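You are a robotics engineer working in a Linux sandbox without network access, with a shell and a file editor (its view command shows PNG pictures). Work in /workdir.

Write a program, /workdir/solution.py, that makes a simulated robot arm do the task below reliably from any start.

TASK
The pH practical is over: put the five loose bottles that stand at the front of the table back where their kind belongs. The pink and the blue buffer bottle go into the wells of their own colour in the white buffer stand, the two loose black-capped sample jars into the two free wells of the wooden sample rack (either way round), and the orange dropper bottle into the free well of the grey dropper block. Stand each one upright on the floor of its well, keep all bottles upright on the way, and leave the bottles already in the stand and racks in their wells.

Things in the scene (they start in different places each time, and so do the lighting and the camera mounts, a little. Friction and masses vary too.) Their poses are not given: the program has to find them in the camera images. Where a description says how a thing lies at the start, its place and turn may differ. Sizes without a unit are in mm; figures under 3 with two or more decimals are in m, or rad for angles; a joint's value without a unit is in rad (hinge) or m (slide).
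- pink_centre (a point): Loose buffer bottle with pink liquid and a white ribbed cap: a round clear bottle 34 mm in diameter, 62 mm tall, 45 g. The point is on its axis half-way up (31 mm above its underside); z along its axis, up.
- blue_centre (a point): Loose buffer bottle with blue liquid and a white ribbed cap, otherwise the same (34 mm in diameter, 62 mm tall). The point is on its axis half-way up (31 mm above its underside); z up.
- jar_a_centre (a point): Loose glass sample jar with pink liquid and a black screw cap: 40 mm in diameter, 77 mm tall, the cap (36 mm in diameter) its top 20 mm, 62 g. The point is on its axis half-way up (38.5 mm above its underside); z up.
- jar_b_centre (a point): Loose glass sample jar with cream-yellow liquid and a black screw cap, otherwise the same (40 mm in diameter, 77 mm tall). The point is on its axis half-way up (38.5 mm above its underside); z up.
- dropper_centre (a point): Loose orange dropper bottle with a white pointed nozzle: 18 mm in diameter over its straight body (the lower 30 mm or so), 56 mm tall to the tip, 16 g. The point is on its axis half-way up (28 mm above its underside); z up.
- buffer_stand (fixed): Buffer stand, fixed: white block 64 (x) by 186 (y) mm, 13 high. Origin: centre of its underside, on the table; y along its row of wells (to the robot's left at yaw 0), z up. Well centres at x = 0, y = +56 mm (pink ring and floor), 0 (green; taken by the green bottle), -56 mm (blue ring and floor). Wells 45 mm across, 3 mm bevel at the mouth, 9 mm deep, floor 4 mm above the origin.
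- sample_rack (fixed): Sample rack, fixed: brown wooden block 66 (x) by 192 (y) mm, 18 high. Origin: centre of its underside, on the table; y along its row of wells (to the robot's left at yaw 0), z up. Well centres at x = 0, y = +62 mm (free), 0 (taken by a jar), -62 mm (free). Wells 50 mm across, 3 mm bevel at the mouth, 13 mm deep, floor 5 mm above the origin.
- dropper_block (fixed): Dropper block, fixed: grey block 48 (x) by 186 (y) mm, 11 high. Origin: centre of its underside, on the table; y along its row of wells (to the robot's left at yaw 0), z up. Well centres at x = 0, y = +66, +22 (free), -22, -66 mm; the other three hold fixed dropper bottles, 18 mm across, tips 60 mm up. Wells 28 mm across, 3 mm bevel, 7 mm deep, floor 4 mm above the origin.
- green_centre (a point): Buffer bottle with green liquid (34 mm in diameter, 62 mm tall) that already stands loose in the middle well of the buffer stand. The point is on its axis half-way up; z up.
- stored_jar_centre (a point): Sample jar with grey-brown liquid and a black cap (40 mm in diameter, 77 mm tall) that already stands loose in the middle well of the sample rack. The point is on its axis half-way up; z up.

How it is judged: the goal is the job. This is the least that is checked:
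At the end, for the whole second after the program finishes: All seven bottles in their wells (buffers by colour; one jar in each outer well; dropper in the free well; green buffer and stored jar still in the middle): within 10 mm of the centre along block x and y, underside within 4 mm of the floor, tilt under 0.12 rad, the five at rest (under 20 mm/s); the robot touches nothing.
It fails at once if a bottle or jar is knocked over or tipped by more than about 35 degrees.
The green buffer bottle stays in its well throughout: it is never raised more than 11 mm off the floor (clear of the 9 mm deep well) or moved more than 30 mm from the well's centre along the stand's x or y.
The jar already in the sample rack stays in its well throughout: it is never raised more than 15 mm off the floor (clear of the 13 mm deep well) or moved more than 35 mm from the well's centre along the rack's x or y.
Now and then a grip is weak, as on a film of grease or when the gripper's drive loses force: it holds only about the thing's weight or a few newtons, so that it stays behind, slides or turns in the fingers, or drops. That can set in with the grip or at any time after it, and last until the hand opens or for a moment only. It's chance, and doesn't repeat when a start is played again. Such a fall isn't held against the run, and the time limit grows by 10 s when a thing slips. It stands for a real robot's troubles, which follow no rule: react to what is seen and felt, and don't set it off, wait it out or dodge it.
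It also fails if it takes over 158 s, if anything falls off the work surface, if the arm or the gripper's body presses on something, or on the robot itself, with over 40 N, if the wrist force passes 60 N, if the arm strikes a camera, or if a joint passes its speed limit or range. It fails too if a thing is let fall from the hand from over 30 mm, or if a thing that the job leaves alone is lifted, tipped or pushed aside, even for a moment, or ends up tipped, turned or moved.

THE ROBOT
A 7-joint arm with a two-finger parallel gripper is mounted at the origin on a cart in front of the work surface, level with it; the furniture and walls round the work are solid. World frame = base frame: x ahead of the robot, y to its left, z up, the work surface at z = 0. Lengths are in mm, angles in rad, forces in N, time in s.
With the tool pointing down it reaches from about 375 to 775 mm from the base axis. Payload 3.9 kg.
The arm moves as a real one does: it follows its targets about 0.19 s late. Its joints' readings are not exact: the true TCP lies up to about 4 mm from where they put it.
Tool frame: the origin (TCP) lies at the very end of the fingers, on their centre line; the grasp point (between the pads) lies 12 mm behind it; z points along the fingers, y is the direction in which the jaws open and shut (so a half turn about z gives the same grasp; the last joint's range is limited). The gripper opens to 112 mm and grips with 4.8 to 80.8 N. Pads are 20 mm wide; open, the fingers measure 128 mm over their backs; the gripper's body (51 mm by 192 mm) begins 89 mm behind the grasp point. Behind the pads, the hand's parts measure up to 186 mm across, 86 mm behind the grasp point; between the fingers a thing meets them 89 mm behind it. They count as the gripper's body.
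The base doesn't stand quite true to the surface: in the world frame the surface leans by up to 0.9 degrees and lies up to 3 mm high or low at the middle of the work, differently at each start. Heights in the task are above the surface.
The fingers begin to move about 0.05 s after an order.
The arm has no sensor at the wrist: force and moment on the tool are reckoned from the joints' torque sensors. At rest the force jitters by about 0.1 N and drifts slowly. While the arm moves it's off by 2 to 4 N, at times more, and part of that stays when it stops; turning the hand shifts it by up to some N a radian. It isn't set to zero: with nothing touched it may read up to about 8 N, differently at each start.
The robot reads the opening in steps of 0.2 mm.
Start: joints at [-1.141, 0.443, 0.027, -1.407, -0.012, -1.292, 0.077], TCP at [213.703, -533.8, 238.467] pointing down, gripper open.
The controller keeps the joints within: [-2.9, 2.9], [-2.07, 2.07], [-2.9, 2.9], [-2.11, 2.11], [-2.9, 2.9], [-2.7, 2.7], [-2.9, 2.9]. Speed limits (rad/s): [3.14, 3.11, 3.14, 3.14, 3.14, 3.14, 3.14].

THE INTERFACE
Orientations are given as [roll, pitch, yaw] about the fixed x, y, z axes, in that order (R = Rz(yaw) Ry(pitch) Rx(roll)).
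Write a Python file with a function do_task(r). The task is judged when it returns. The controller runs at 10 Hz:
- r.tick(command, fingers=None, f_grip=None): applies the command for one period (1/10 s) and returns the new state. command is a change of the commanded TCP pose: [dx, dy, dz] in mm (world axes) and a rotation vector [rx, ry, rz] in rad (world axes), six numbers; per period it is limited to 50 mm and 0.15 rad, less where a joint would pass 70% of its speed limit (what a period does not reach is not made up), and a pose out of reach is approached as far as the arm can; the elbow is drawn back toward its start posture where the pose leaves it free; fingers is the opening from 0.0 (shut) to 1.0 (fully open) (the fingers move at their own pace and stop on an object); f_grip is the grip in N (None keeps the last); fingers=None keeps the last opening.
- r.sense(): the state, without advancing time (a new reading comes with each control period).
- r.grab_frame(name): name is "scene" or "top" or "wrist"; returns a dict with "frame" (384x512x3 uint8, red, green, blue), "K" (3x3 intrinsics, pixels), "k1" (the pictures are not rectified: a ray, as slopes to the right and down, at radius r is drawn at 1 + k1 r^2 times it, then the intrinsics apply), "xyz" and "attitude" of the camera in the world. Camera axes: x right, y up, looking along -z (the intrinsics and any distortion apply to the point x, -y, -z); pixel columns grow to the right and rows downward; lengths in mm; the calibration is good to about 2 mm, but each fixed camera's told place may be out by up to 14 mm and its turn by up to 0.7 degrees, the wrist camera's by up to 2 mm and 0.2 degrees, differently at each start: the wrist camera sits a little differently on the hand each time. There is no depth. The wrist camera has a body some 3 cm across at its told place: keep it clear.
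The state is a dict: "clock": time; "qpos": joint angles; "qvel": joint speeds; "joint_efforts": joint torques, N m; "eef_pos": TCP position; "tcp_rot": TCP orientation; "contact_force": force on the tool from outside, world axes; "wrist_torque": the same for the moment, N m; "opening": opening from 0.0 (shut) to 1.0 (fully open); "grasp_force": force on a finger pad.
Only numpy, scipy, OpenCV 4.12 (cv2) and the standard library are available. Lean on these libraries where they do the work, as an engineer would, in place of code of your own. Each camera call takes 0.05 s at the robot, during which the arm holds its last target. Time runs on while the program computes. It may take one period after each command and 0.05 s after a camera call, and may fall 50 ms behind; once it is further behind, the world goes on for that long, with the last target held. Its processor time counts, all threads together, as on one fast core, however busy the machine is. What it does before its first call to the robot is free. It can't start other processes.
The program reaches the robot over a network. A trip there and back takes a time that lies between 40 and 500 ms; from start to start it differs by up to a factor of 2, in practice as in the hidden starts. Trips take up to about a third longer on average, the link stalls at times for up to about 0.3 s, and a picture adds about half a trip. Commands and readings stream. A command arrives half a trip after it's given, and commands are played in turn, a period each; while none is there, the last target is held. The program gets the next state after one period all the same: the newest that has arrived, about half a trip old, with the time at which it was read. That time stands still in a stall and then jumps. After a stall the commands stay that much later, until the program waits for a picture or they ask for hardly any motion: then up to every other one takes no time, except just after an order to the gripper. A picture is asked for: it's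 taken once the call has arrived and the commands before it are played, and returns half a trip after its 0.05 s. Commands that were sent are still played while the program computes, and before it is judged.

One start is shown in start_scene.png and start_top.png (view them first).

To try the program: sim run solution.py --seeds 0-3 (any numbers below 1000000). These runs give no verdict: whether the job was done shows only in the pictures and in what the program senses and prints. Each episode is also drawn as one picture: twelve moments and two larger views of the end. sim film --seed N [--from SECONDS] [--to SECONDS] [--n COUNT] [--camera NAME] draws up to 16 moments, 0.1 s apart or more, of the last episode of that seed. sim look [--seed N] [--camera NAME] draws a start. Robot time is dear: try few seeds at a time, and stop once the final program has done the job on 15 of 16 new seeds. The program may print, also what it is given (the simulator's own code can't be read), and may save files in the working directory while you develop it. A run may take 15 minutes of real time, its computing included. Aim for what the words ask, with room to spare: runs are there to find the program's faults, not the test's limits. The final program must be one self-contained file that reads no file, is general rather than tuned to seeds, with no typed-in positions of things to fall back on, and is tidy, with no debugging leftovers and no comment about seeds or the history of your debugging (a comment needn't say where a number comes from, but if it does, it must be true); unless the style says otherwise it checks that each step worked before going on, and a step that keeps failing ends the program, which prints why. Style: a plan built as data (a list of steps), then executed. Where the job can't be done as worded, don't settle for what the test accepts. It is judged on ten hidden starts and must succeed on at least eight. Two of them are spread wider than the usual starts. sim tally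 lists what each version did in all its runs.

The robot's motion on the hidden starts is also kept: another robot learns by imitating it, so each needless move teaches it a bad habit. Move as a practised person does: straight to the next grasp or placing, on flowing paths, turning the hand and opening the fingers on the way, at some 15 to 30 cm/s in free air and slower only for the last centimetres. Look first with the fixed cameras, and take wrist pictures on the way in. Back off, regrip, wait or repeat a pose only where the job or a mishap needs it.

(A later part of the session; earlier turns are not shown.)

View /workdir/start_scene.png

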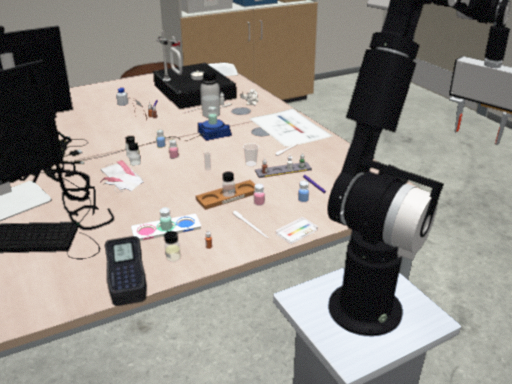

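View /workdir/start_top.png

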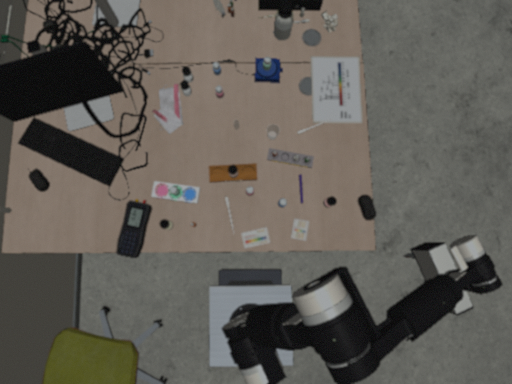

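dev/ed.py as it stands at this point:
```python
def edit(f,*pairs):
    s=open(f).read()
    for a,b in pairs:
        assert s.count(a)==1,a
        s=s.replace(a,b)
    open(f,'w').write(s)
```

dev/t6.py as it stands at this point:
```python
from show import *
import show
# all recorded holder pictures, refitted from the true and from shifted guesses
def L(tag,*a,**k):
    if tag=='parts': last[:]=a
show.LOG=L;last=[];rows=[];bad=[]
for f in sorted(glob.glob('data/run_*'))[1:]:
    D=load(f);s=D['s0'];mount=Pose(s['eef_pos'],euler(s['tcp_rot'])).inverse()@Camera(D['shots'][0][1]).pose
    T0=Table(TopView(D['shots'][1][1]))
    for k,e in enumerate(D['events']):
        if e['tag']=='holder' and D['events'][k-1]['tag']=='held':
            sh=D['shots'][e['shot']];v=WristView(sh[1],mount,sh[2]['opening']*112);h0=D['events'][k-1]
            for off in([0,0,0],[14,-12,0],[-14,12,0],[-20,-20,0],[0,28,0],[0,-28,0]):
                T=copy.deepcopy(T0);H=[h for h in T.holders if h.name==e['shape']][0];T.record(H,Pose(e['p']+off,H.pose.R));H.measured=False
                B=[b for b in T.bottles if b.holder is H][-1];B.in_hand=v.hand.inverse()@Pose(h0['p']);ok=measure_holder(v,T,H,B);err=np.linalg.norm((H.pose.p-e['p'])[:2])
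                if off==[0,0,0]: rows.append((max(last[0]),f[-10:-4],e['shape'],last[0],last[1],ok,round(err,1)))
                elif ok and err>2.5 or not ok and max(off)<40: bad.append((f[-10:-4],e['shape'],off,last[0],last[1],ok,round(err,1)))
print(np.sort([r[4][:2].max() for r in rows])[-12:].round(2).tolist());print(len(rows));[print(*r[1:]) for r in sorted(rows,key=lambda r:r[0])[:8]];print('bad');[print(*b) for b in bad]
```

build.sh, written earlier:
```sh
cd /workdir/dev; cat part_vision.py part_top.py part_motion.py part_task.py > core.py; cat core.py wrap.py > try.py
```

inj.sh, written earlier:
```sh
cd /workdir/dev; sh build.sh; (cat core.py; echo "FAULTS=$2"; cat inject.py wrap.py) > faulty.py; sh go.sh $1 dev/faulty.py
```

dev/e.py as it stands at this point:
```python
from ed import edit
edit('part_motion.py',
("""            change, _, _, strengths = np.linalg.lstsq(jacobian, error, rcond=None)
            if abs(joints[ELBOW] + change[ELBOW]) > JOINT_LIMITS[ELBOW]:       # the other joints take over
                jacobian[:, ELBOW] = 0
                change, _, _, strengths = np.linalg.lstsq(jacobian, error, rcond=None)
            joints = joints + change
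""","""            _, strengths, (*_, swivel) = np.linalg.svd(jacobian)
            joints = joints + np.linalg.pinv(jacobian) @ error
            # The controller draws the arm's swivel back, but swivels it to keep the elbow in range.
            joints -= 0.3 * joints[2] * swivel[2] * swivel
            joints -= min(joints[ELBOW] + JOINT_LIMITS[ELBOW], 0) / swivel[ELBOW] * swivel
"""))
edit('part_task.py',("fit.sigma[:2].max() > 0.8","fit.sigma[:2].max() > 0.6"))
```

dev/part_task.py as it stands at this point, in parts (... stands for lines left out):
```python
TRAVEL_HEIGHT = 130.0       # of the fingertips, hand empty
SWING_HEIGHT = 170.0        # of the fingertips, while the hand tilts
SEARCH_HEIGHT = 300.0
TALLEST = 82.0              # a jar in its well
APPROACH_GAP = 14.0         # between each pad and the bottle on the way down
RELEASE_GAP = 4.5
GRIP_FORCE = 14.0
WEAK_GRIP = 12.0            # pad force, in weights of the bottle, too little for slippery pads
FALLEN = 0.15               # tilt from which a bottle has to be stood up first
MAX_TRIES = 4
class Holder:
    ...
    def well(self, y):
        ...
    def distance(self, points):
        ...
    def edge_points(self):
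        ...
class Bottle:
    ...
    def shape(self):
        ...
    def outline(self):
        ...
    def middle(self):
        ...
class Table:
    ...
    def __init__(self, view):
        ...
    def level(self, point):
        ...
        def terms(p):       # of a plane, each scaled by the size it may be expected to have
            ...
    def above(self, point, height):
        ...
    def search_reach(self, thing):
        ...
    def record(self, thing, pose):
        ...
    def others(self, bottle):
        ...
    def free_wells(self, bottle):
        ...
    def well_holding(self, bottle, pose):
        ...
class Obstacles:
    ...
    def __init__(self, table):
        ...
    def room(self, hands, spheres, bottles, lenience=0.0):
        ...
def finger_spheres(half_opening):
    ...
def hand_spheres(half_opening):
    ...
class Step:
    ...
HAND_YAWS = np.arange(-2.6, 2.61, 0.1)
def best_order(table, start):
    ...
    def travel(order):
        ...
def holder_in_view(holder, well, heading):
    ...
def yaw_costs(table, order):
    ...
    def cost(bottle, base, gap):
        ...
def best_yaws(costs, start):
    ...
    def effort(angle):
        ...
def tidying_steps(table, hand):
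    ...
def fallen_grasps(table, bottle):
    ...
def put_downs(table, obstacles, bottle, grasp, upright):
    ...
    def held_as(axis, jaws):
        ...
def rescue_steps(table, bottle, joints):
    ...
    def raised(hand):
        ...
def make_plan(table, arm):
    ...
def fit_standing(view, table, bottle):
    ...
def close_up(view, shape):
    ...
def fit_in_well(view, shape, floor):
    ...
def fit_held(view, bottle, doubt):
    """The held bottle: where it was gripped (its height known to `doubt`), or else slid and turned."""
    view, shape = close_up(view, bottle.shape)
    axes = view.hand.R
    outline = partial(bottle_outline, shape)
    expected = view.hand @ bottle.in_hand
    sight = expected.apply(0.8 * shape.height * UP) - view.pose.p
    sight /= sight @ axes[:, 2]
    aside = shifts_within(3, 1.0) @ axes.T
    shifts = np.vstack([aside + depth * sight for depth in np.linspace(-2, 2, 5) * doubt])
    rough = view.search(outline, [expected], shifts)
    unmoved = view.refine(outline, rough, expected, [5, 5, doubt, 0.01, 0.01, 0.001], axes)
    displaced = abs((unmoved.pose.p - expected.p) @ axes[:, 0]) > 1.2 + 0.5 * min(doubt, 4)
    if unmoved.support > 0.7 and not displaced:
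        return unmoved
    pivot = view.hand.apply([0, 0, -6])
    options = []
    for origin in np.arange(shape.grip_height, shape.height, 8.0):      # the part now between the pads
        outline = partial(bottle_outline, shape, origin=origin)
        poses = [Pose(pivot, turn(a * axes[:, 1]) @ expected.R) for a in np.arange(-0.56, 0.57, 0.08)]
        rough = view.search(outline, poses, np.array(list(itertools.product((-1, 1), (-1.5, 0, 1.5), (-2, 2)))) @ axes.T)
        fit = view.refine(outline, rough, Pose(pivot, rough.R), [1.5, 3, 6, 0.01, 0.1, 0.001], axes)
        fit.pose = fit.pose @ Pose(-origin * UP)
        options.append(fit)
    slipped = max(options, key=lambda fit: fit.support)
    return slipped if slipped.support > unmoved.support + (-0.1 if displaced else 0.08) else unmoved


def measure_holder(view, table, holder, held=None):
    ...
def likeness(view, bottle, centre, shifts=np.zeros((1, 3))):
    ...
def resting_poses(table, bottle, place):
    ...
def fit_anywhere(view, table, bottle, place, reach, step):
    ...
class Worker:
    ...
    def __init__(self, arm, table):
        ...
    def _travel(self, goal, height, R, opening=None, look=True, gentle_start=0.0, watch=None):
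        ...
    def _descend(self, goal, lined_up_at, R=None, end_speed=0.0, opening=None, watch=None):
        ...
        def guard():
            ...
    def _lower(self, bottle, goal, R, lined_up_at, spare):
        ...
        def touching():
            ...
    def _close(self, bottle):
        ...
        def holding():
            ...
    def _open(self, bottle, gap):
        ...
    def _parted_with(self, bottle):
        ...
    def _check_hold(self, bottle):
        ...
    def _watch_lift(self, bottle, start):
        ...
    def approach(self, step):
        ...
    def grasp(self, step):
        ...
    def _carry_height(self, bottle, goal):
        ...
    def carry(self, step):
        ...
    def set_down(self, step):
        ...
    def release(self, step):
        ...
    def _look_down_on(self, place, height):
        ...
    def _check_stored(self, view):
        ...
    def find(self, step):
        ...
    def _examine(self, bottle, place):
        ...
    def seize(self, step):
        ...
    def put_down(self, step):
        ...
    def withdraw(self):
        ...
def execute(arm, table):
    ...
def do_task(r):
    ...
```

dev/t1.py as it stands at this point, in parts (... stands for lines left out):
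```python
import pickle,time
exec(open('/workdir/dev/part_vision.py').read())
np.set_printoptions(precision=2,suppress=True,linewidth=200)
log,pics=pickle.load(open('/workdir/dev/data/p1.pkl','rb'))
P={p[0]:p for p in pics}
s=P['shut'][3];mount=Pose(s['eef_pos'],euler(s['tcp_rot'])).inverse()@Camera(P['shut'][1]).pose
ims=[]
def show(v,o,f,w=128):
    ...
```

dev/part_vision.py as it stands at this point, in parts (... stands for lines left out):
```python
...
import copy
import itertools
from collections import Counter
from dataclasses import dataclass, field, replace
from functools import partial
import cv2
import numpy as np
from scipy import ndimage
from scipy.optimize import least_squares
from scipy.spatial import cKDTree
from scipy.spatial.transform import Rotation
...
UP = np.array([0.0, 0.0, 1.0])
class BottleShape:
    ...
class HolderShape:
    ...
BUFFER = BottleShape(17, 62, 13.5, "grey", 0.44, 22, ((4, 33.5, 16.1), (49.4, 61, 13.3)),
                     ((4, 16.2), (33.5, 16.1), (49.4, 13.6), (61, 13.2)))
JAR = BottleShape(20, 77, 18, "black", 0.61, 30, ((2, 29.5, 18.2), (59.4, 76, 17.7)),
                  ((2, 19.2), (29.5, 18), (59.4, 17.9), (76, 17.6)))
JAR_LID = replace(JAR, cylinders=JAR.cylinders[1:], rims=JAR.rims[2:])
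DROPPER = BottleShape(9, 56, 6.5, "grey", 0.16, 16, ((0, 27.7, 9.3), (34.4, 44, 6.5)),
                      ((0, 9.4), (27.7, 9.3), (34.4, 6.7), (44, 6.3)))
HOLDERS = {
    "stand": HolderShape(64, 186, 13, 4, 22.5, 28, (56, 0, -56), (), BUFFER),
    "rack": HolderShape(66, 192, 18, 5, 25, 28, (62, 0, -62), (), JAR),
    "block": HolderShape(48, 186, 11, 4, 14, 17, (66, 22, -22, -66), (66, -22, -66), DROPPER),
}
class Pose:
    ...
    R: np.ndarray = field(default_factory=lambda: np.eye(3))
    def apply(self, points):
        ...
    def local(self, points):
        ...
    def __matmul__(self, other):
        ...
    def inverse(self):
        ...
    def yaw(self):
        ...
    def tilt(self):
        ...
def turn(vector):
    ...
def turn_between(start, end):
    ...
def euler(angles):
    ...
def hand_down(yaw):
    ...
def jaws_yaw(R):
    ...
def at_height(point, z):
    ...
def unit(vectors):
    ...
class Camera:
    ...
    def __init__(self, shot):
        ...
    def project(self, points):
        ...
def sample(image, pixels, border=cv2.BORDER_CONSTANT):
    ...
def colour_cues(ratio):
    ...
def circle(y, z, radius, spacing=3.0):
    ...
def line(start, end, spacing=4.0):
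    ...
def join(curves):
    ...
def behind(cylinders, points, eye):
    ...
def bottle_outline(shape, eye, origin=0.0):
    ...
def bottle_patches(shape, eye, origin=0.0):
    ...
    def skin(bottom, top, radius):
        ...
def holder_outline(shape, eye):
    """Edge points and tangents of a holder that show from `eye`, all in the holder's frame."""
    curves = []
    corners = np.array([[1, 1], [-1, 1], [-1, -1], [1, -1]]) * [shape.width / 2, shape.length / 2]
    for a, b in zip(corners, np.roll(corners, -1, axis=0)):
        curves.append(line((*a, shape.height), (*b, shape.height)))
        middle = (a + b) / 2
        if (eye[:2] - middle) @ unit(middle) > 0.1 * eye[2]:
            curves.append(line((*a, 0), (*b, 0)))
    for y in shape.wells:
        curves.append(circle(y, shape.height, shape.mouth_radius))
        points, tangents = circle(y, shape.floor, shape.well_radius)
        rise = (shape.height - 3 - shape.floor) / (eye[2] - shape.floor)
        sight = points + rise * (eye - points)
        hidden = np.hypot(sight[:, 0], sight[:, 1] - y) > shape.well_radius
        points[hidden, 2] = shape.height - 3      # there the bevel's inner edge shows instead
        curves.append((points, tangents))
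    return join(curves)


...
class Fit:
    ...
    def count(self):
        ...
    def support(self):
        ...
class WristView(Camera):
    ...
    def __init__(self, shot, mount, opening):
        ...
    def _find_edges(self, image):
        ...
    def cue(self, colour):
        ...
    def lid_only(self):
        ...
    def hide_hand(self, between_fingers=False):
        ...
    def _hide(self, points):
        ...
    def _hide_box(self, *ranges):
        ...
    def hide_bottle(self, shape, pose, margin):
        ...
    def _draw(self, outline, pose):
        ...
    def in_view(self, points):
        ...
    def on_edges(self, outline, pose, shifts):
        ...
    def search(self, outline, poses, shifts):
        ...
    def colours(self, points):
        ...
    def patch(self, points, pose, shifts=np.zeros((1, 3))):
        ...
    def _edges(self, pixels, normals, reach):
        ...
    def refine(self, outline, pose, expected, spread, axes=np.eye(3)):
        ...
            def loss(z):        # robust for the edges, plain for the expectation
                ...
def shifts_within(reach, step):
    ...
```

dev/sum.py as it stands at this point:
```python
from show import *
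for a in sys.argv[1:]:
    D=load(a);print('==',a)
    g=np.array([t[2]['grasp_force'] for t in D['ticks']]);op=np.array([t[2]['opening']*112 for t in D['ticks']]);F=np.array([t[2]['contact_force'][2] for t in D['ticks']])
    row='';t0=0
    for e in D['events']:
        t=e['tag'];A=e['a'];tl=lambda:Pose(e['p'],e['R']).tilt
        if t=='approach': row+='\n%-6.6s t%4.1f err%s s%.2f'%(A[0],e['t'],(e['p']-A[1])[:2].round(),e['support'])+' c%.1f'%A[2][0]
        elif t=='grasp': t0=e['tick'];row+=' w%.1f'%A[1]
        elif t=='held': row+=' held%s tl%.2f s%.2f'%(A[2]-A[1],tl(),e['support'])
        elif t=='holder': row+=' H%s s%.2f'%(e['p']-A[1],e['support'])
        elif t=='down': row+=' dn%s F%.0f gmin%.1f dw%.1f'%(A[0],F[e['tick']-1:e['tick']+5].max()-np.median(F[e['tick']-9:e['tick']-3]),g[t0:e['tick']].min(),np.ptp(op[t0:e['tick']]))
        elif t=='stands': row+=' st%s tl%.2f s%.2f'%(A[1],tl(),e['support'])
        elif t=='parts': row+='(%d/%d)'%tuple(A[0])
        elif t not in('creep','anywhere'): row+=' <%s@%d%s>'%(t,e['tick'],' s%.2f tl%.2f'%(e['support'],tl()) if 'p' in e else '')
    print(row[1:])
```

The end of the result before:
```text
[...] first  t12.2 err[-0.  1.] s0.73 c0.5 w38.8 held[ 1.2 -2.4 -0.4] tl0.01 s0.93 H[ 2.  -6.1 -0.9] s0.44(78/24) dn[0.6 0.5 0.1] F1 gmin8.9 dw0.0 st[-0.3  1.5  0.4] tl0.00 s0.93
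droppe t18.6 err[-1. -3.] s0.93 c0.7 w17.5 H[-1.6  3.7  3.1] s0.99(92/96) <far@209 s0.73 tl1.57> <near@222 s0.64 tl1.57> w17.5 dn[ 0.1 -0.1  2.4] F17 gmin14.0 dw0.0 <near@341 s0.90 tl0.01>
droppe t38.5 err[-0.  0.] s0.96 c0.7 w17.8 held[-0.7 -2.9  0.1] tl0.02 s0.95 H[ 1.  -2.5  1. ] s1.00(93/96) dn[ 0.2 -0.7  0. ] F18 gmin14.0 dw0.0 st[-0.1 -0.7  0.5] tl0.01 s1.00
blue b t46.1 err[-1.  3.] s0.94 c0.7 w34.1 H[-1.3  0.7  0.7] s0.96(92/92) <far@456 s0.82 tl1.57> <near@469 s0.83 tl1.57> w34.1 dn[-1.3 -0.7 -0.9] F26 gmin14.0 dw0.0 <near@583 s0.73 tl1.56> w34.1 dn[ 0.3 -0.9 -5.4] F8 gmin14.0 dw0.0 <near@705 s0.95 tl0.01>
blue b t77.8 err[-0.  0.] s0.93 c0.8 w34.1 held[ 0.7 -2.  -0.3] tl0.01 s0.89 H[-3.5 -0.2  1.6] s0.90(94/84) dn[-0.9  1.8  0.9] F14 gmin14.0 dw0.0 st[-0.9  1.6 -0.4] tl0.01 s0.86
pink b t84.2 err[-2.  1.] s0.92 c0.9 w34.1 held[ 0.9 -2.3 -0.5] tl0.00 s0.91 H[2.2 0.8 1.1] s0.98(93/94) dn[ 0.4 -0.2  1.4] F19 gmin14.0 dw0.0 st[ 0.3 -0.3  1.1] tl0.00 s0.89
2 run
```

```bash
cd /workdir/dev; cat > final.sh <<'E'
cd /workdir/dev; sh build.sh; grep -v '^ *LOG(' core.py > ../solution.py
E
sh final.sh; cd ..; grep -n LOG solution.py; python3 -m py_compile solution.py; wc -l solution.py; awk 'length>120{print FILENAME":"NR": "length": "$0}' solution.py; python3 -m pyflakes solution.py 2>&1 | head
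python3 - <<'E'
import ast,re
s=open('/workdir/solution.py').read();t=ast.parse(s)
names=set()
for n in ast.walk(t):
    if isinstance(n,(ast.FunctionDef,ast.ClassDef)): names.add(n.name)
    if isinstance(n,ast.Name) and isinstance(n.ctx,ast.Store): names.add(n.id)
    if isinstance(n,ast.Attribute) and isinstance(n.ctx,ast.Store): names.add(n.attr)
    if isinstance(n,ast.alias): names.add(n.asname or n.name)
    if isinstance(n,ast.arg): names.add(n.arg)
print([n for n in names if len(re.findall(r'\b'+n+r'\b',s))<2])
for f in ast.walk(t):
    if isinstance(f,ast.FunctionDef):
        st={n.id for n in ast.walk(f) if isinstance(n,ast.Name) and isinstance(n.ctx,ast.Store)}|{a.arg for a in f.args.args}
        ld={n.id for n in ast.walk(f) if isinstance(n,ast.Name) and isinstance(n.ctx,ast.Load)}
        if st-ld-{'_','self'}: print(f.name,st-ld)
E
grep -n '#' solution.py | grep -v -- '-----'
```

```text
1511 solution.py
solution.py:999: 123:     spots = np.array([[r * np.cos(a), r * np.sin(a), 0] for r in range(470, 660, 30) for a in np.arange(-0.7, 0.71, 0.07)])
solution.py:1015: 126:             rests = [Pose(table.above(spot, shape.radius) - axis * shape.height / 2, held_as(axis, side * np.cross(UP, axis)))
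solution.py:1019: 124:     effort = [0.03 * np.linalg.norm(hand.p - grasp.p) + 8 * np.linalg.norm(turn_between(grasp.R, hand.R)) for hand in hands]
solution.py:1100: 121:         rough = view.search(outline, poses, np.array(list(itertools.product((-1, 1), (-1.5, 0, 1.5), (-2, 2)))) @ axes.T)
['__matmul__', 'do_task']
36:    grip_height: float      # where the fingertips go
37:    cylinders: tuple        # (bottom, top, radius) of the coloured part of the body and of the cap
38:    rims: tuple             # (height, radius) of the circles that show as edges
48:    mouth_radius: float     # outer edge of the bevel or of the coloured ring
49:    wells: tuple            # y of all its wells
50:    fixed: tuple            # y of those with a bottle fixed in them
204:    if shape.cap_colour == "black" and eye[2] > shape.height:       # its near rim is black on black
252:        points[hidden, 2] = shape.height - 3      # there the bevel's inner edge shows instead
262:    points: np.ndarray      # the outline's points that are in view, in its own frame
263:    on_edge: np.ndarray     # whether each lies on an edge
264:    sigma: np.ndarray       # standard deviation of x, y, z
292:        # Edge direction as (cos 2a, sin 2a), fading where the contrast is no more than noise.
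409:            def loss(z):        # robust for the edges, plain for the expectation
435:FLAT = 12.0                 # assumed height of pens, cards and the like
555:GENTLE_SPEED = 70.0         # at lift-off, and at the spot where a wrist picture is taken
558:INNER_RADIUS = 420.0        # paths keep this far from the base axis
603:# From each joint to the next, fitted to the robot's joint and TCP readings.
630:            # The controller draws the arm's swivel back, but swivels it to keep the elbow in range.
730:TRAVEL_HEIGHT = 130.0       # of the fingertips, hand empty
731:SWING_HEIGHT = 170.0        # of the fingertips, while the hand tilts
733:TALLEST = 82.0              # a jar in its well
734:APPROACH_GAP = 14.0         # between each pad and the bottle on the way down
737:WEAK_GRIP = 12.0            # pad force, in weights of the bottle, too little for slippery pads
738:FALLEN = 0.15               # tilt from which a bottle has to be stood up first
747:    measured: bool = False      # by the wrist camera
764:    colour: str                 # of its body
766:    wells: tuple                # y of the wells it may go into
767:    pose: Pose                  # of its underside, where it was last seen
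768:    stored_in: float = None     # y of the well it stands in
769:    in_hand: Pose = None        # its pose in the hand's frame while it is held
770:    measured: bool = False      # by the wrist camera
807:        self.levels = np.empty((0, 3))      # measured points of the surface
808:        self.fixes = 0                      # things measured by the wrist camera
812:        def terms(p):       # of a plane, each scaled by the size it may be expected to have
900:    action: str                 # a method of Worker
902:    well: float = None          # y of the well in the bottle's holder
903:    yaw: float = None           # of the hand, pointing down
904:    hand: Pose = None           # where it does not point down
922:        # The dropper is gripped close to the table, so it waits until the table's height is known.
1069:    if shape is JAR:        # from so close, its faint glass edges mislead
1097:    for origin in np.arange(shape.grip_height, shape.height, 8.0):      # the part now between the pads
1122:    # In some lights the wells' bevels do not show, in others the block's sides: either will do.
1180:            handicap = 0.2 * (propped and pose.tilt > 0)        # a holder's own rims look much alike
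1201:        self.grip_width = None      # while the held bottle is taken to sit as it was gripped
1256:            if touching() or abs(arm.pad_force - GRIP_FORCE) > 4:       # a weak grip passes on no force
1446:        bottle.lost = True          # should this fail, it is looked at afresh
```

```bash
cd /workdir/dev; cat > e.py <<'E'
from ed import edit
edit('part_task.py',
("""    spots = np.array([[r * np.cos(a), r * np.sin(a), 0] for r in range(470, 660, 30) for a in np.arange(-0.7, 0.71, 0.07)])
""","""    spots = np.array([[r * np.cos(a), r * np.sin(a), 0]
                      for r in range(470, 660, 30) for a in np.arange(-0.7, 0.71, 0.07)])
"""),
("""            rests = [Pose(table.above(spot, shape.radius) - axis * shape.height / 2, held_as(axis, side * np.cross(UP, axis)))
""","""            centre = table.above(spot, shape.radius)
            rests = [Pose(centre - axis * shape.height / 2, held_as(axis, side * np.cross(UP, axis)))
"""),
("""np.linalg.norm(turn_between(grasp.R, hand.R)) for hand in hands]
""","""np.linalg.norm(turn_between(grasp.R, hand.R))
              for hand in hands]
"""),
("""    options = []
    for origin""","""    play = np.array(list(itertools.product((-1, 1), (-1.5, 0, 1.5), (-2, 2)))) @ axes.T
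    options = []
    for origin"""),
("view.search(outline, poses, np.array(list(itertools.product((-1, 1), (-1.5, 0, 1.5), (-2, 2)))) @ axes.T)","view.search(outline, poses, play)"))
E
python3 e.py; sh final.sh; cd ..; awk 'length>120' solution.py; sim run solution.py --seeds 200-203
```

```text
seed 200: ran (44.46 s, 0.62 s of it while the program computed)
  peaks (forces smoothed over 0.04 s; joint_speed as a share of its limit): {'wrist_N': 28.07, 'joint_speed': 0.27}
  printed:
    carry (second jar): the grip went weak, so it was put back
    set_down (second jar): it met something 16 mm above the floor of its well
    All bottles stand in their wells.
seed 201: ran (37.02 s, 0.5 s of it while the program computed)
  peaks (forces smoothed over 0.04 s; joint_speed as a share of its limit): {'wrist_N': 11.57, 'joint_speed': 0.22}
  printed:
    All bottles stand in their wells.
seed 202: ran (41.69 s, 0.45 s of it while the program computed)
  peaks (forces smoothed over 0.04 s; joint_speed as a share of its limit): {'wrist_N': 29.31, 'joint_speed': 0.28}
  printed:
    carry (first jar): the grip went weak, so it was put back
    All bottles stand in their wells.
seed 203: ran (39.6 s, 0.46 s of it while the program computed)
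  peaks (forces smoothed over 0.04 s; joint_speed as a share of its limit): {'wrist_N': 13.13, 'joint_speed': 0.27}
  printed:
    All bottles stand in their wells.
seed 200 drawn, picture: /workdir/pics/film_27_200.png
seed 201 drawn, picture: /workdir/pics/film_27_201.png
seed 202 drawn, picture: /workdir/pics/film_27_202.png
seed 203 drawn, picture: /workdir/pics/film_27_203.png
4 run
```

View /workdir/pics/film_27_200.png

```bash
cd /workdir; sim film --seed 200 --from 2 --to 14 --n 16 --camera wrist; sim film --help | head -20
```

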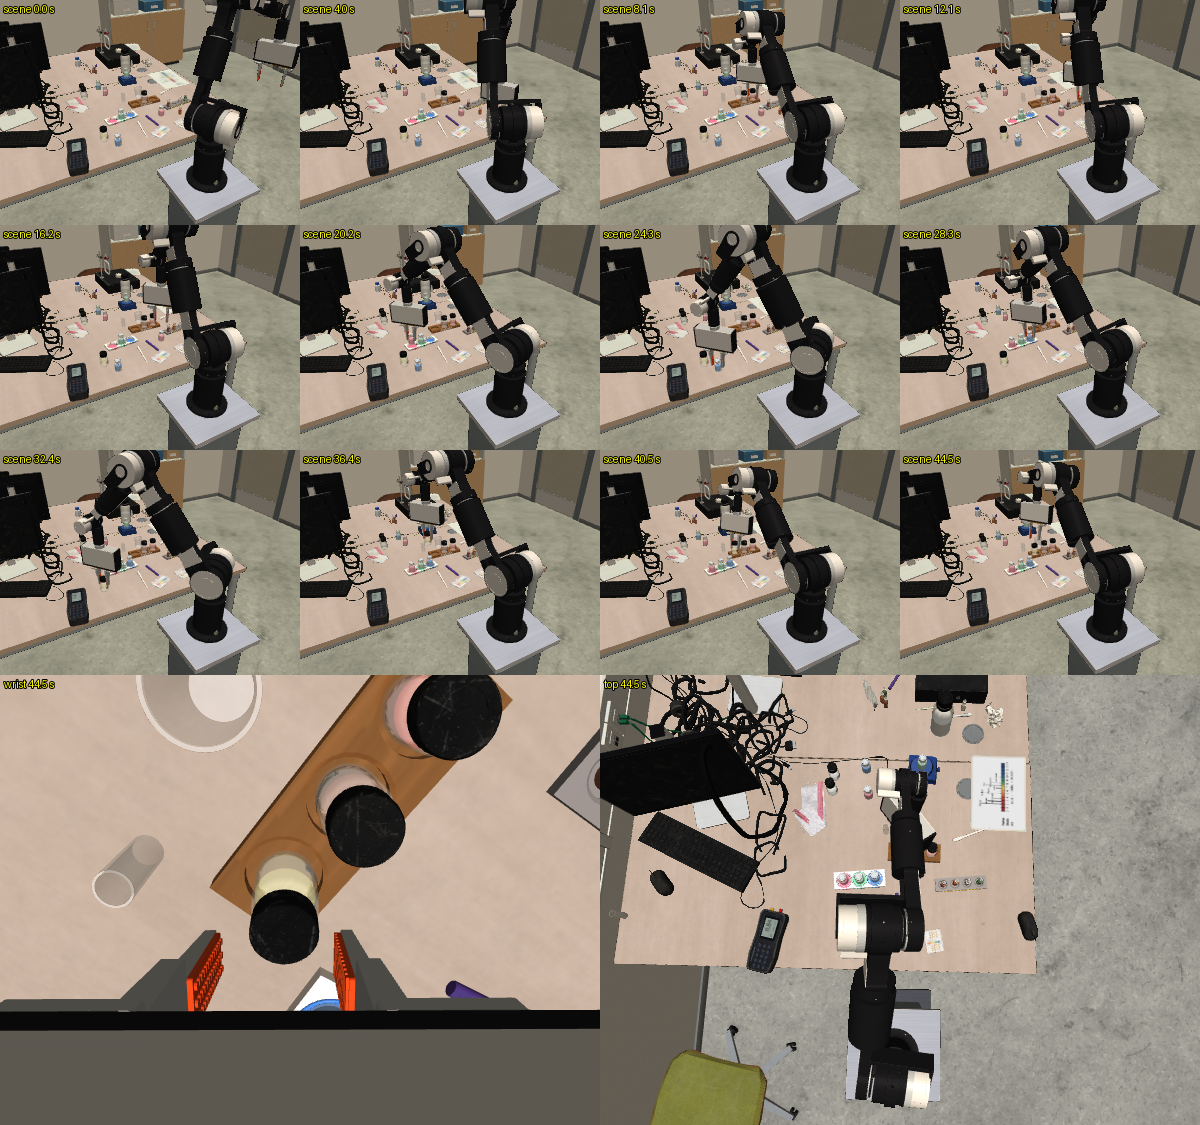

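```text
picture: /workdir/pics/part_2_200.png
usage: sim film [-h] [--seed SEED] [--from START] [--to STOP] [--n N]
                [--camera CAMERA]

options:
  -h, --help       show this help message and exit
  --seed SEED
  --from START
  --to STOP
  --n N
  --camera CAMERA
```

```bash
cd /workdir; sim film --seed 200 --from 31 --to 43 --n 16 --camera wrist
```

```text
picture: /workdir/pics/part_3_200.png
```

View /workdir/pics/part_3_200.png

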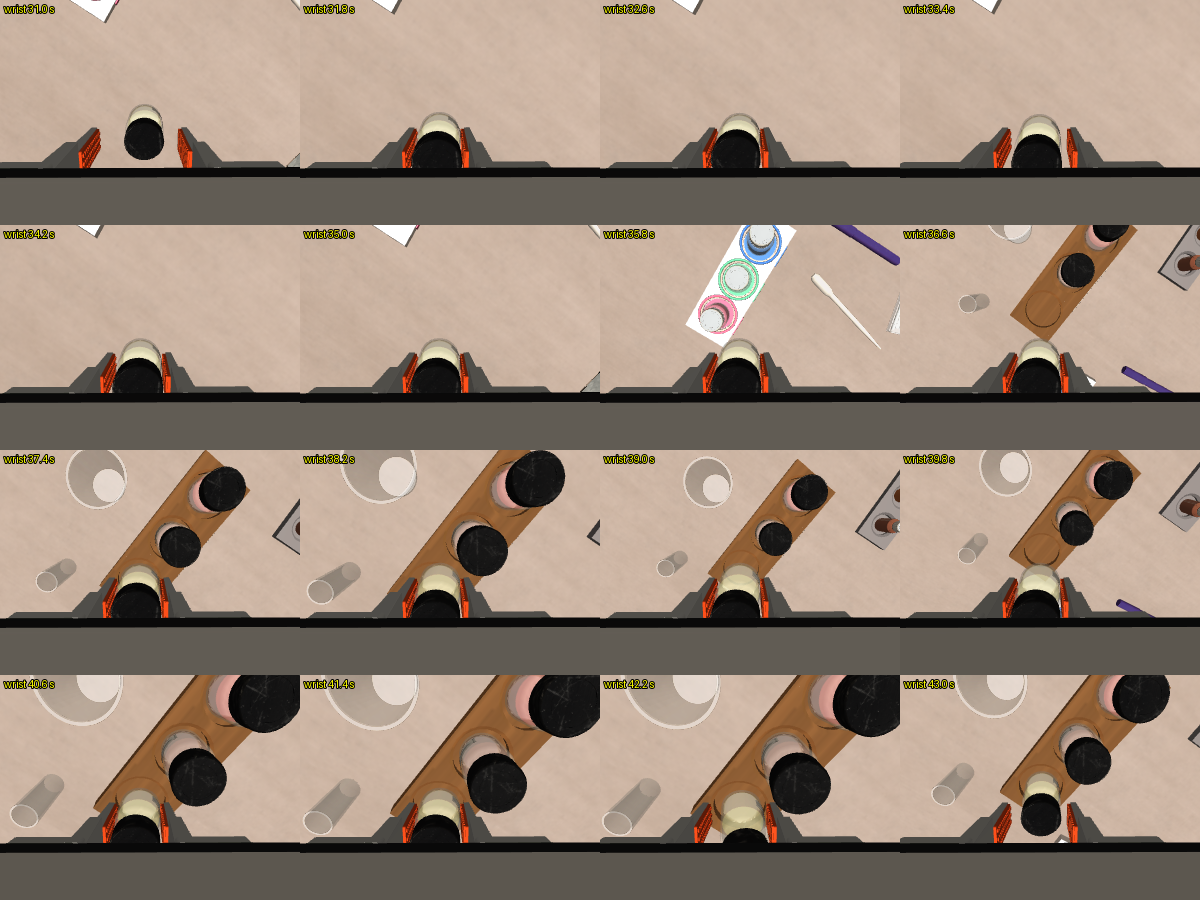

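```bash
cd /workdir; sim film --seed 200 --from 37.2 --to 38.7 --n 16 --camera wrist
```

```text
picture: /workdir/pics/part_4_200.png
```

View /workdir/pics/part_4_200.png

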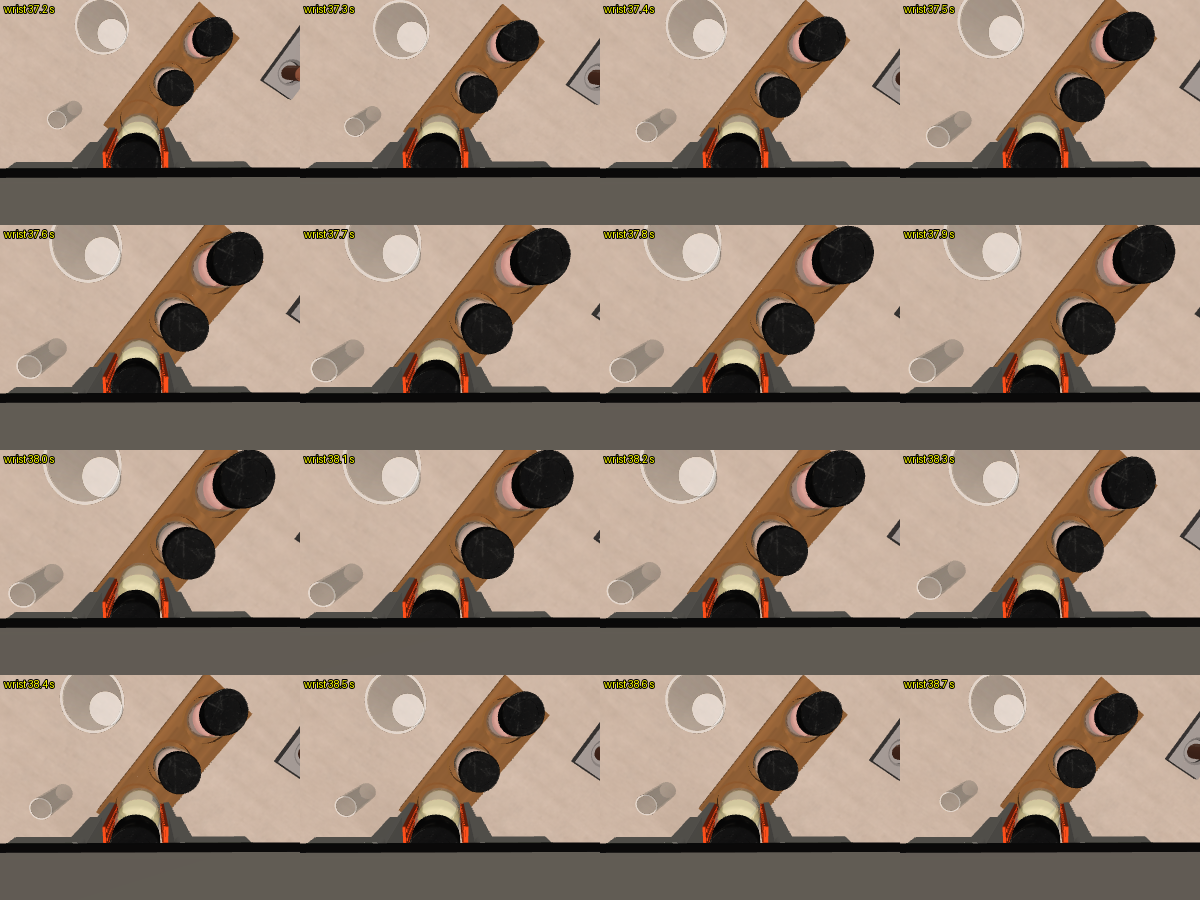

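```bash
cd /workdir/dev; cat >> inject.py <<'E'
_carry=Worker.carry
def carry(s,step):
    if not(s.fault and s.fault[0]=='weak'): return _carry(s,step)
    n=[0];real=s.arm.robot.tick;at=s.fault[1];s.fault=None
    def tick(c,fingers=None,f_grip=None):
        n[0]+=1;st=real(c,fingers=fingers,f_grip=f_grip)
        return dict(st,grasp_force=1.0) if n[0]==at else st
    s.arm.robot.tick=tick
    try: _W.carry(s,step)
    finally: s.arm.robot.tick=real
Worker.carry=carry
E
export OMP_NUM_THREADS=1; sh inj.sh 200 "[('weak',3)]*5"; python3 show.py -1 | tail -22
```

```text
seed 200: ran (42.92 s, 0.53 s of it while the program computed)
  {'wrist_N': 28.12, 'joint_speed': 0.26}
      inject first jar ('weak', 3)
      inject dropper ('weak', 3)
      inject pink bottle ('weak', 3)
      inject blue bottle ('weak', 3)
    carry (blue bottle): the grip went weak, so it was put back
      inject second jar ('weak', 3)
    set_down (second jar): it met something 15 mm above the floor of its well
    All bottles stand in their wells.
== /workdir/dev/data/run_1799221610306861.pkl
first  t 2.3 err[10. 12.] s0.70 c0.7 w38.8 held[ 1.5 -2.3 -1.3] tl0.01 s0.96 H[-2.5  4.1  2.9] s0.64(92/40) dn[ 0.3 -0.7  1. ] F10 gmin14.0 dw0.0 st[ 0.6 -0.5  1.7] tl0.00 s0.97
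droppe t 9.7 err[ 3. -5.] s0.84 c0.7 w17.5 held[ 0.2 -2.2 -0.6] tl0.01 s0.91 H[2.3 3.7 0.4] s0.85(63/92) dn[ 0.4 -0.6  1.3] F11 gmin14.0 dw0.0 st[ 0.7 -0.3  1. ] tl0.01 s0.99
pink b t15.9 err[-4.  1.] s0.87 c0.8 w34.1 held[ 1.4 -2.4 -1. ] tl0.01 s0.94 H[ 0.3 -0.1  0.4] s0.81(91/73) dn[ 0.5 -0.6  1.3] F11 gmin14.0 dw0.0 st[ 0.4 -0.4  0.7] tl0.01 s0.94
blue b t23.1 err[-1. -2.] s0.93 c0.8 w34.1
blue b t26.1 err[2. 1.] s0.98 c0.7 w34.1 held[-0.1 -2.6 -0. ] tl0.01 s0.94 H[-0.2 -1.1  0.3] s0.93(92/87) dn[ 0.4 -0.3  1.6] F18 gmin14.0 dw0.0 st[ 0.2 -0.1  0.7] tl0.01 s0.90
second t33.0 err[-2. -3.] s0.64 c0.6 w37.6 held[-0.4 -2.4  0.7] tl0.01 s0.96 H[ 1.9 -8.8 -0.5] s0.42(78/21) dn[-0.  -0.2 14.6] F26 gmin14.0 dw0.0 held[-3.1 -1.2 -0.2] tl0.00 s1.00 H[-1.1  7.6  2.8] s0.72(94/57) dn[ 0.3 -0.8  6.5] F9 gmin14.0 dw0.2 st[-0.4 -2.6 -2.1] tl0.00 s0.93
1 run
 24.7  221 grasp blue bottle 34.1 [-0.3  0.  22.9] [-0.1 -0.5  0.9]
 26.1  235 approach blue bottle [393.1 247.    1.6] [0.74] | fit [395.1 248.4   0.6] tilt 0.004 sup 0.98 n 95 [0.2 0.2 0.7]
 27.3  244 grasp blue bottle 34.1 [-0.4  0.  22.6] [ 0.3 -0.2  0.6]
 29.2  263 held blue bottle [-0.4  0.  22.6] [-0.5 -2.6 22.5] | fit [592.6 107.5 116.6] tilt 0.013 sup 0.94 n 88 [0.3 0.1 0.9]
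 29.2  263 holder stand [608.7 144.8   2.4] | fit [608.5 143.7   2.6] tilt 0.003 sup 0.93 n 248 [0.1 0.1 0.5]
 29.2  263 parts [92.8 87.4] [0.1 0.1 0.5]
 30.2  271 creep [613.2  85.9  29. ]
 30.8  277 down [ 0.4 -0.3  1.6] [ 0.  0. -1.] 13.42
 31.0  279 stands blue bottle [ 0.2 -0.1  0.7] | fit [614.9  87.9   7.2] tilt 0.010 sup 0.90 n 94 [0.2 0.2 0.9]
 33.0  297 approach second jar [467.1 297.4   0. ] [0.55] | fit [465.1 294.1   2.2] tilt 0.001 sup 0.64 n 110 [0.2 0.2 0.7]
 34.5  311 grasp second jar 37.65 [-0.4  0.  31. ] [ 0.2 -0.3  1. ]
 36.7  333 held second jar [-0.4  0.  31. ] [-0.9 -2.4 31.7] | fit [691.1  39.5 118.1] tilt 0.007 sup 0.96 n 26 [0.7 0.6 1.2]
 36.7  333 holder rack [715.  -51.9   2.8] | fit [716.8 -60.7   2.3] tilt 0.001 sup 0.42 n 286 [0.1 0.2 0.6]
 36.7  333 parts [78.6 21.7] [0.1 0.2 0.6]
 37.8  342 creep [715.6  -0.9  39.1]
 37.9  343 down [-0.  -0.2 14.6] [0.  0.  2.2] 5.01
 38.9  353 held second jar [-0.9 -2.4 31.7] [-4.  -3.6 31.6] | fit [717.5   5.5 108. ] tilt 0.003 sup 1.00 n 27 [0.8 0.6 1.4]
 38.9  353 holder rack [716.8 -60.7   2.6] | fit [715.7 -53.1   5.5] tilt 0.003 sup 0.72 n 265 [0.1 0.1 0.4]
 38.9  353 parts [94.3 58. ] [0.1 0.1 0.4]
 40.1  361 creep [715.6   3.5  41.9]
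 40.4  364 down [ 0.3 -0.8  6.5] [ 0.   0.  -0.4] 10.28
 40.7  367 stands second jar [-0.4 -2.6 -2.1] | fit [715.5   6.4   8.2] tilt 0.002 sup 0.93 n 30 [0.8 0.9 1.2]
```

```bash
cd /workdir/dev; cat show.py; cat > t10.py <<'E'
from show import *
ims=[]
for f,ks in (('data/run_1799221610306861.pkl',None),('data/run_1799221371932466.pkl',None)):
    D=load(f);s=D['s0'];mount=Pose(s['eef_pos'],euler(s['tcp_rot'])).inverse()@Camera(D['shots'][0][1]).pose
    for e in D['events']:
        if e['tag']=='holder' and e['shape']=='rack' and e['support']<.7:
            sh=D['shots'][e['shot']];v=WristView(sh[1],mount,sh[2]['opening']*112)
            im=cv2.resize(np.clip((sh[1]['frame'].astype(float))*1.3,0,255).astype(np.uint8)[:290],None,fx=1.6,fy=1.6,interpolation=cv2.INTER_CUBIC);raw=im.copy()
            w,px,n=v._draw(partial(holder_outline,HOLDERS['rack']),Pose(e['p'],e['R']))
            for p in (px+.5)*1.6-.5: cv2.circle(im,tuple(p.round().astype(int)),1,(0,255,255),-1)
            ims.append(np.hstack([raw,im]))
cv2.imwrite('/tmp/a.png',np.vstack(ims)[...,::-1])
E
python3 t10.py
```

View /tmp/a.png

```text
import sys,pickle,glob
exec(open('/workdir/dev/core.py').read())
np.set_printoptions(precision=1,suppress=True,linewidth=220)
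LOG=lambda*a,**k:None
SH=dict(BUFFER=BUFFER,JAR=JAR,DROPPER=DROPPER,**HOLDERS)
def load(a):
    return pickle.load(open(a if '/' in a else sorted(glob.glob('/workdir/dev/data/run_*'))[int(a)],'rb'))
def events(D,img=True):
    ims=[]
    for e in D['events']:
        print('%5.1f %4d'%(e['t'] or 0,e['tick']),e['tag'],*[round(x,2) if isinstance(x,float) else x for x in e['a']],*(['| fit',e['p'],'tilt %.3f sup %.2f n %d'%(Pose(e['p'],e['R']).tilt,e['support'],e['count']),e['sigma']] if 'p' in e else []))
        if 'p' in e and img:
            c=Camera(D['shots'][e['shot']][1]);P=Pose(e['p'],e['R']);sh=SH[e['shape']]
            pts=(holder_outline if e['shape'] in HOLDERS else bottle_outline)(sh,P.local(c.pose.p))[0]
            if e['tag']!='holder': im=c.image[:310,:,::-1].astype(np.uint8).copy();ims.append(im);cv2.putText(im,'%s %.1f'%(e['tag'],e['t']),(5,20),0,.6,(0,255,255),1)
            for u in c.project(P.apply(pts)): cv2.circle(ims[-1],tuple(u.round().astype(int).tolist()),0,(0,255,0),-1)
    if ims:
        ims+=[ims[0]*0]*(-len(ims)%3);cv2.imwrite('/tmp/a.png',np.vstack([np.hstack(ims[i:i+3]) for i in range(0,len(ims),3)][:8]))
def ticks(D,a,b):
    cmd=D['s0']['eef_pos']+np.cumsum([t[0][:3] for t in D['ticks']],0)
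    for i in range(max(a,0),min(b,len(cmd))):
        c,f,s=D['ticks'][i];print(i,'%.2f'%s['clock'],cmd[i],'v%4.0f'%(np.linalg.norm(c[:3])*10),'err',s['eef_pos']-cmd[i],'F',s['contact_force'],'op %.1f g %.1f'%(s['opening']*112,s['grasp_force']),'' if f is None else 'order %.0f'%(f*112),*[e['tag'] for e in D['events'] if e['tick']==i+1])
if __name__=='__main__':
    D=load(sys.argv[1])
    if len(sys.argv)>2: ticks(D,int(sys.argv[2]),int(sys.argv[3]))
    else: events(D)
```

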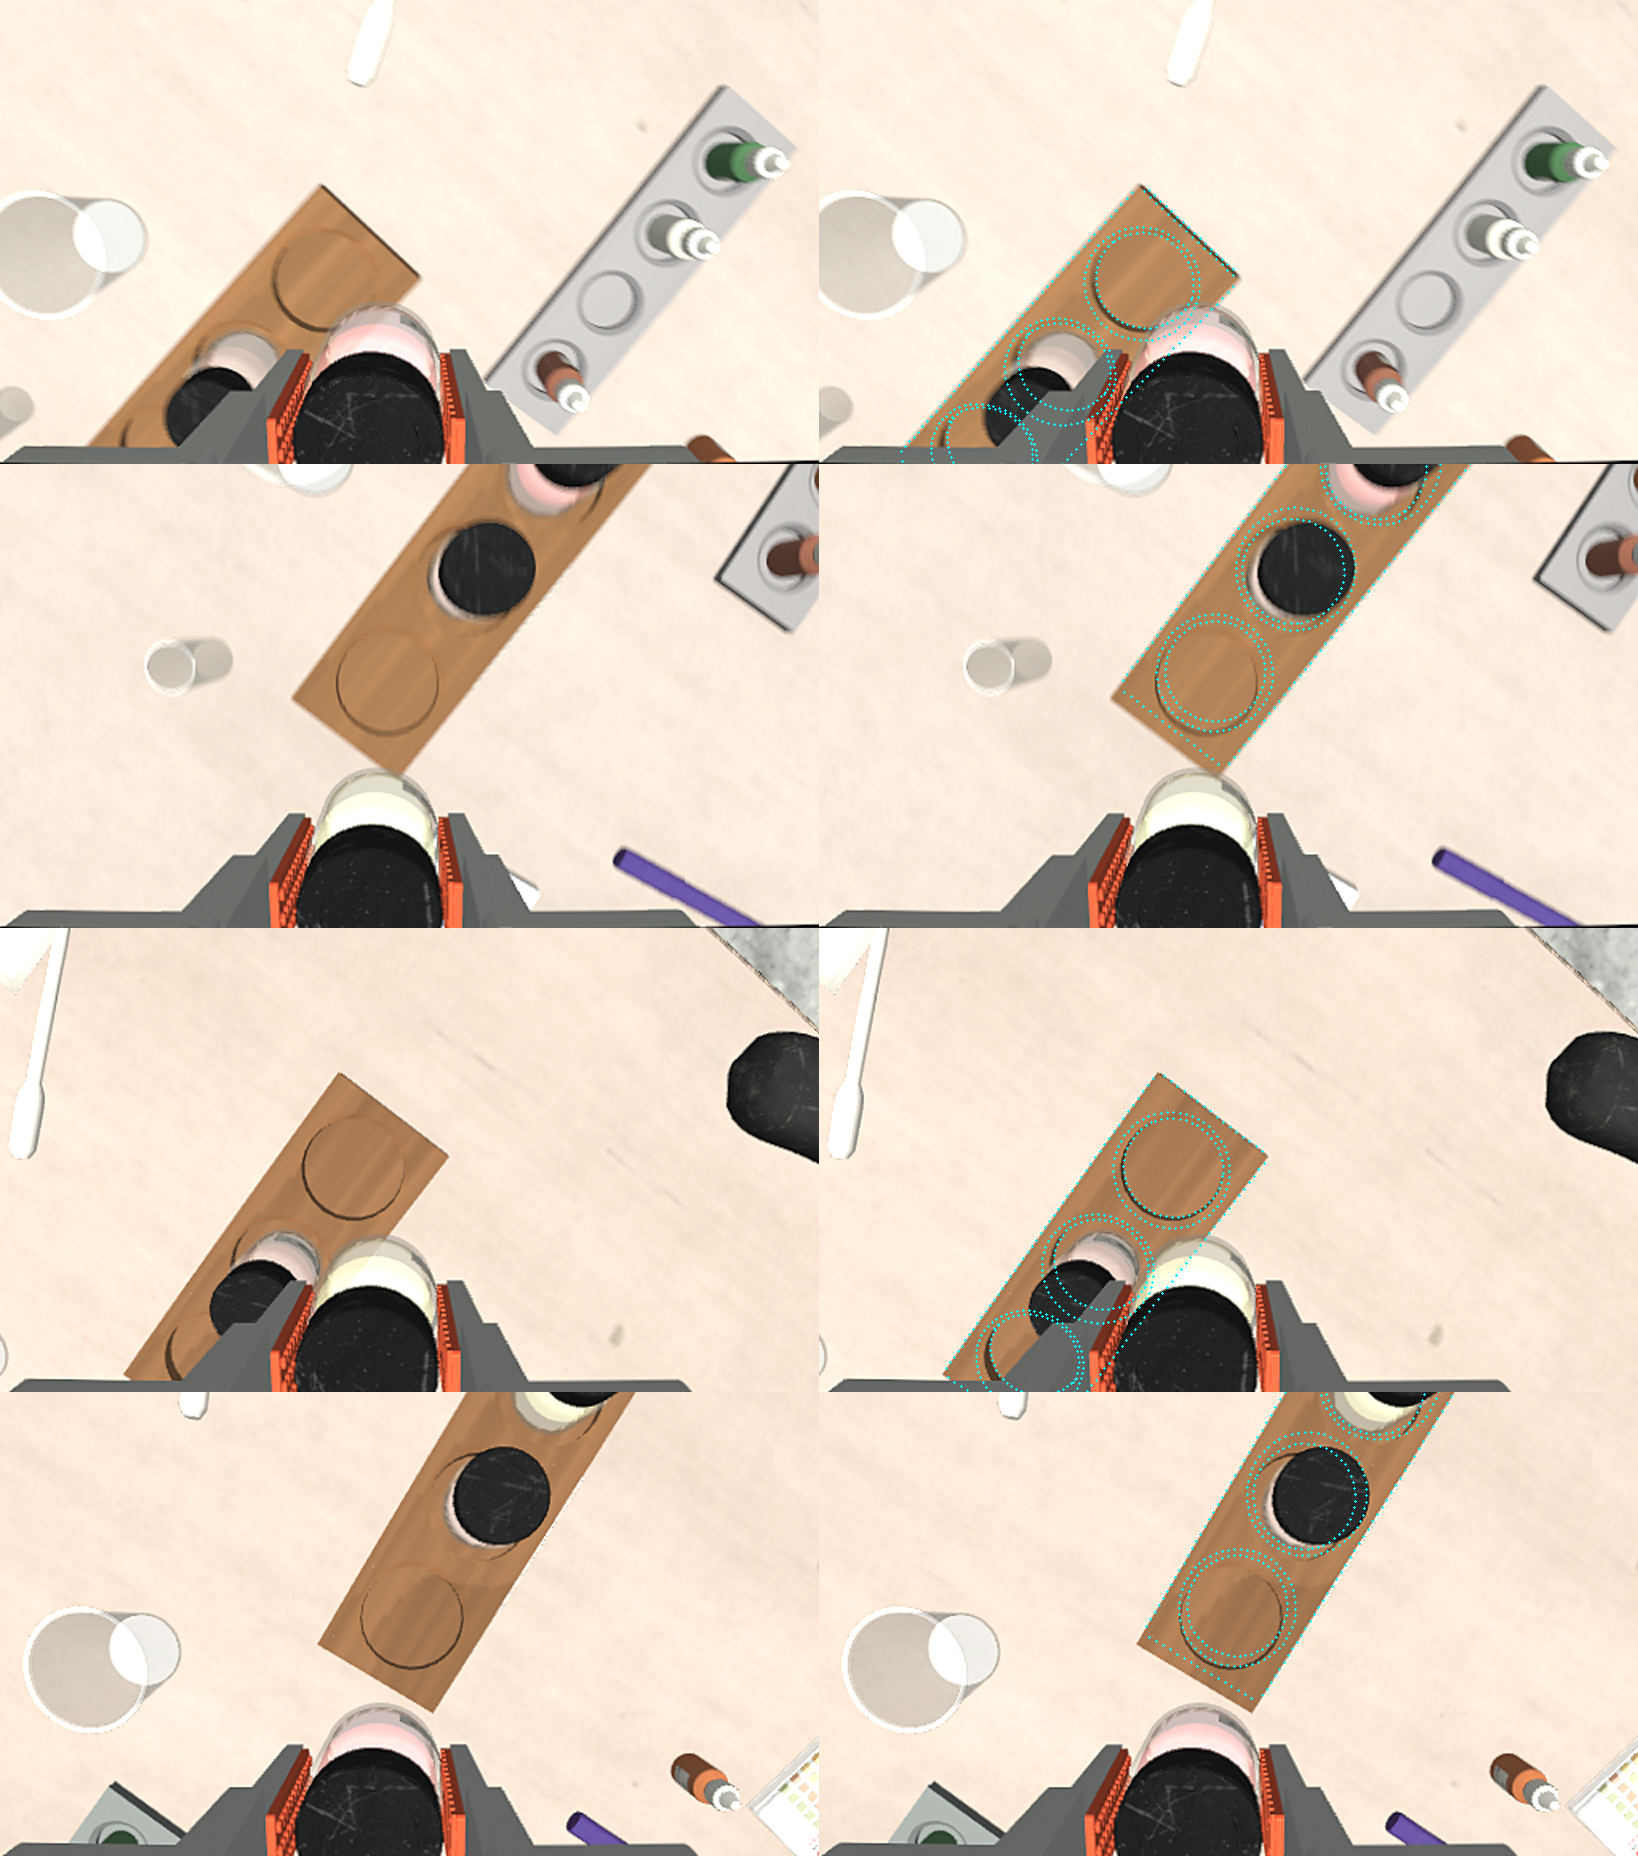

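```bash
cd /workdir/dev; cat > e.py <<'E'
from ed import edit
edit('part_vision.py',
("""        curves.append(line((*a, shape.height), (*b, shape.height)))
        middle = (a + b) / 2
        if (eye[:2] - middle) @ unit(middle) > 0.1 * eye[2]:
            curves.append(line((*a, 0), (*b, 0)))
""","""        spacing = 1.2 if a[1] == b[1] else 4.0      # the short ends count as much as the long sides
        curves.append(line((*a, shape.height), (*b, shape.height), spacing))
        middle = (a + b) / 2
        if (eye[:2] - middle) @ unit(middle) > 0.1 * eye[2]:
            curves.append(line((*a, 0), (*b, 0), spacing))
"""))
edit('part_task.py',
("""    # In some lights the wells' bevels do not show, in others the block's sides: either will do.
    sides = (np.abs(fit.points[:, :2]) > [holder.shape.width / 2 - 0.5, holder.shape.length / 2 - 0.5]).any(1)
    supports = [fit.on_edge[part].sum() / (part.sum() + 5) for part in (sides, ~sides)]
    LOG("parts", np.array(supports) * 100, fit.sigma)
    if max(supports) < 0.62 or fit.support < 0.35 or fit.sigma[:2].max() > 0.8:""".replace("0.8:","0.6:"),
"""    outer = np.abs(fit.points[:, :2]) > [holder.shape.width / 2 - 0.1, holder.shape.length / 2 - 0.1]
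    sides, ends, wells = (fit.on_edge[part].sum() / (part.sum() + 5) for part in (*outer.T, ~outer.any(1)))
    LOG("parts", np.array([sides, ends, wells]) * 100, fit.sigma)
    # In some lights the wells' bevels do not show, in others the block's outer edges: either will do.
    if max(min(sides, ends), wells) < 0.6 or fit.support < 0.4 or fit.sigma[:2].max() > 0.6:"""))
edit('sum.py',("'(%d/%d)'%tuple(A[0])","'(%s)'%'/'.join('%d'%v for v in A[0])"))
E
python3 e.py; sh build.sh; cat > t6.py <<'E'
from show import *
import show
def L(tag,*a,**k):
    if tag=='parts': last[:]=a
show.LOG=L;last=[];rows=[];bad=[]
rng=np.random.default_rng(0)
for f in sorted(glob.glob('data/run_*'))[1:]:
    D=load(f);s=D['s0'];mount=Pose(s['eef_pos'],euler(s['tcp_rot'])).inverse()@Camera(D['shots'][0][1]).pose
    T0=Table(TopView(D['shots'][1][1]));placed=[]
    for k,e in enumerate(D['events']):
        if e['tag']=='stands': placed.append((e['a'][0],e['p']))
        if e['tag']=='holder' and D['events'][k-1]['tag']=='held':
            sh=D['shots'][e['shot']];v=WristView(sh[1],mount,sh[2]['opening']*112);h0=D['events'][k-1];res=[]
            for off in([0,0,0],[14,-12,0],[-14,12,0],[-20,-20,0],[0,25,0],[0,-25,0],[1,1,0],[.5,-1,0]):
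                T=copy.deepcopy(T0);H=[h for h in T.holders if h.name==e['shape']][0]
                B=[b for b in T.bottles if b.name==h0['a'][0]][0]
                for n,p in placed:
                    b=[b for b in T.bottles if b.name==n][0]
                    if b.holder is H and b is not B: b.stored_in=min(H.shape.wells,key=lambda y:np.linalg.norm(Pose(e['p'],e['R']).apply([0,y,0])-p))
                T.record(H,Pose(e['p']+off,H.pose.R));H.measured=False
                B.in_hand=v.hand.inverse()@Pose(h0['p']);ok=measure_holder(v,T,H,B);res.append((ok,H.pose.p.copy(),last[0],last[1],off))
            med=np.median([r[1] for r in res],0);r=res[0]
            rows.append((max(min(r[2][:2]),r[2][2]),f[-10:-4],e['shape'],r[2],r[3],r[0],r[1]-e['p']))
            for r in res:
                if not r[0] or np.linalg.norm((r[1]-med)[:2])>1.5: bad.append((f[-10:-4],e['shape'],r[4],r[2],r[3],r[0],r[1]-med))
print(len(rows));[print(*r[1:]) for r in sorted(rows,key=lambda r:r[0])[:8]];print('moved');[print(*r[1:]) for r in rows if np.linalg.norm(r[-1][:2])>1];print('bad');[print(*b) for b in bad]
E
OMP_NUM_THREADS=1 python3 t6.py
```

```text
Traceback (most recent call last):
  File "/workdir/dev/t6.py", line 16, in <module>
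    B=[b for b in T.bottles if b.name==h0['a'][0]][0]
      ~~~~~~~~~~~~~~~~~~~~~~~~~~~~~~~~~~~~~~~~~~~~^^^
IndexError: list index out of range
```

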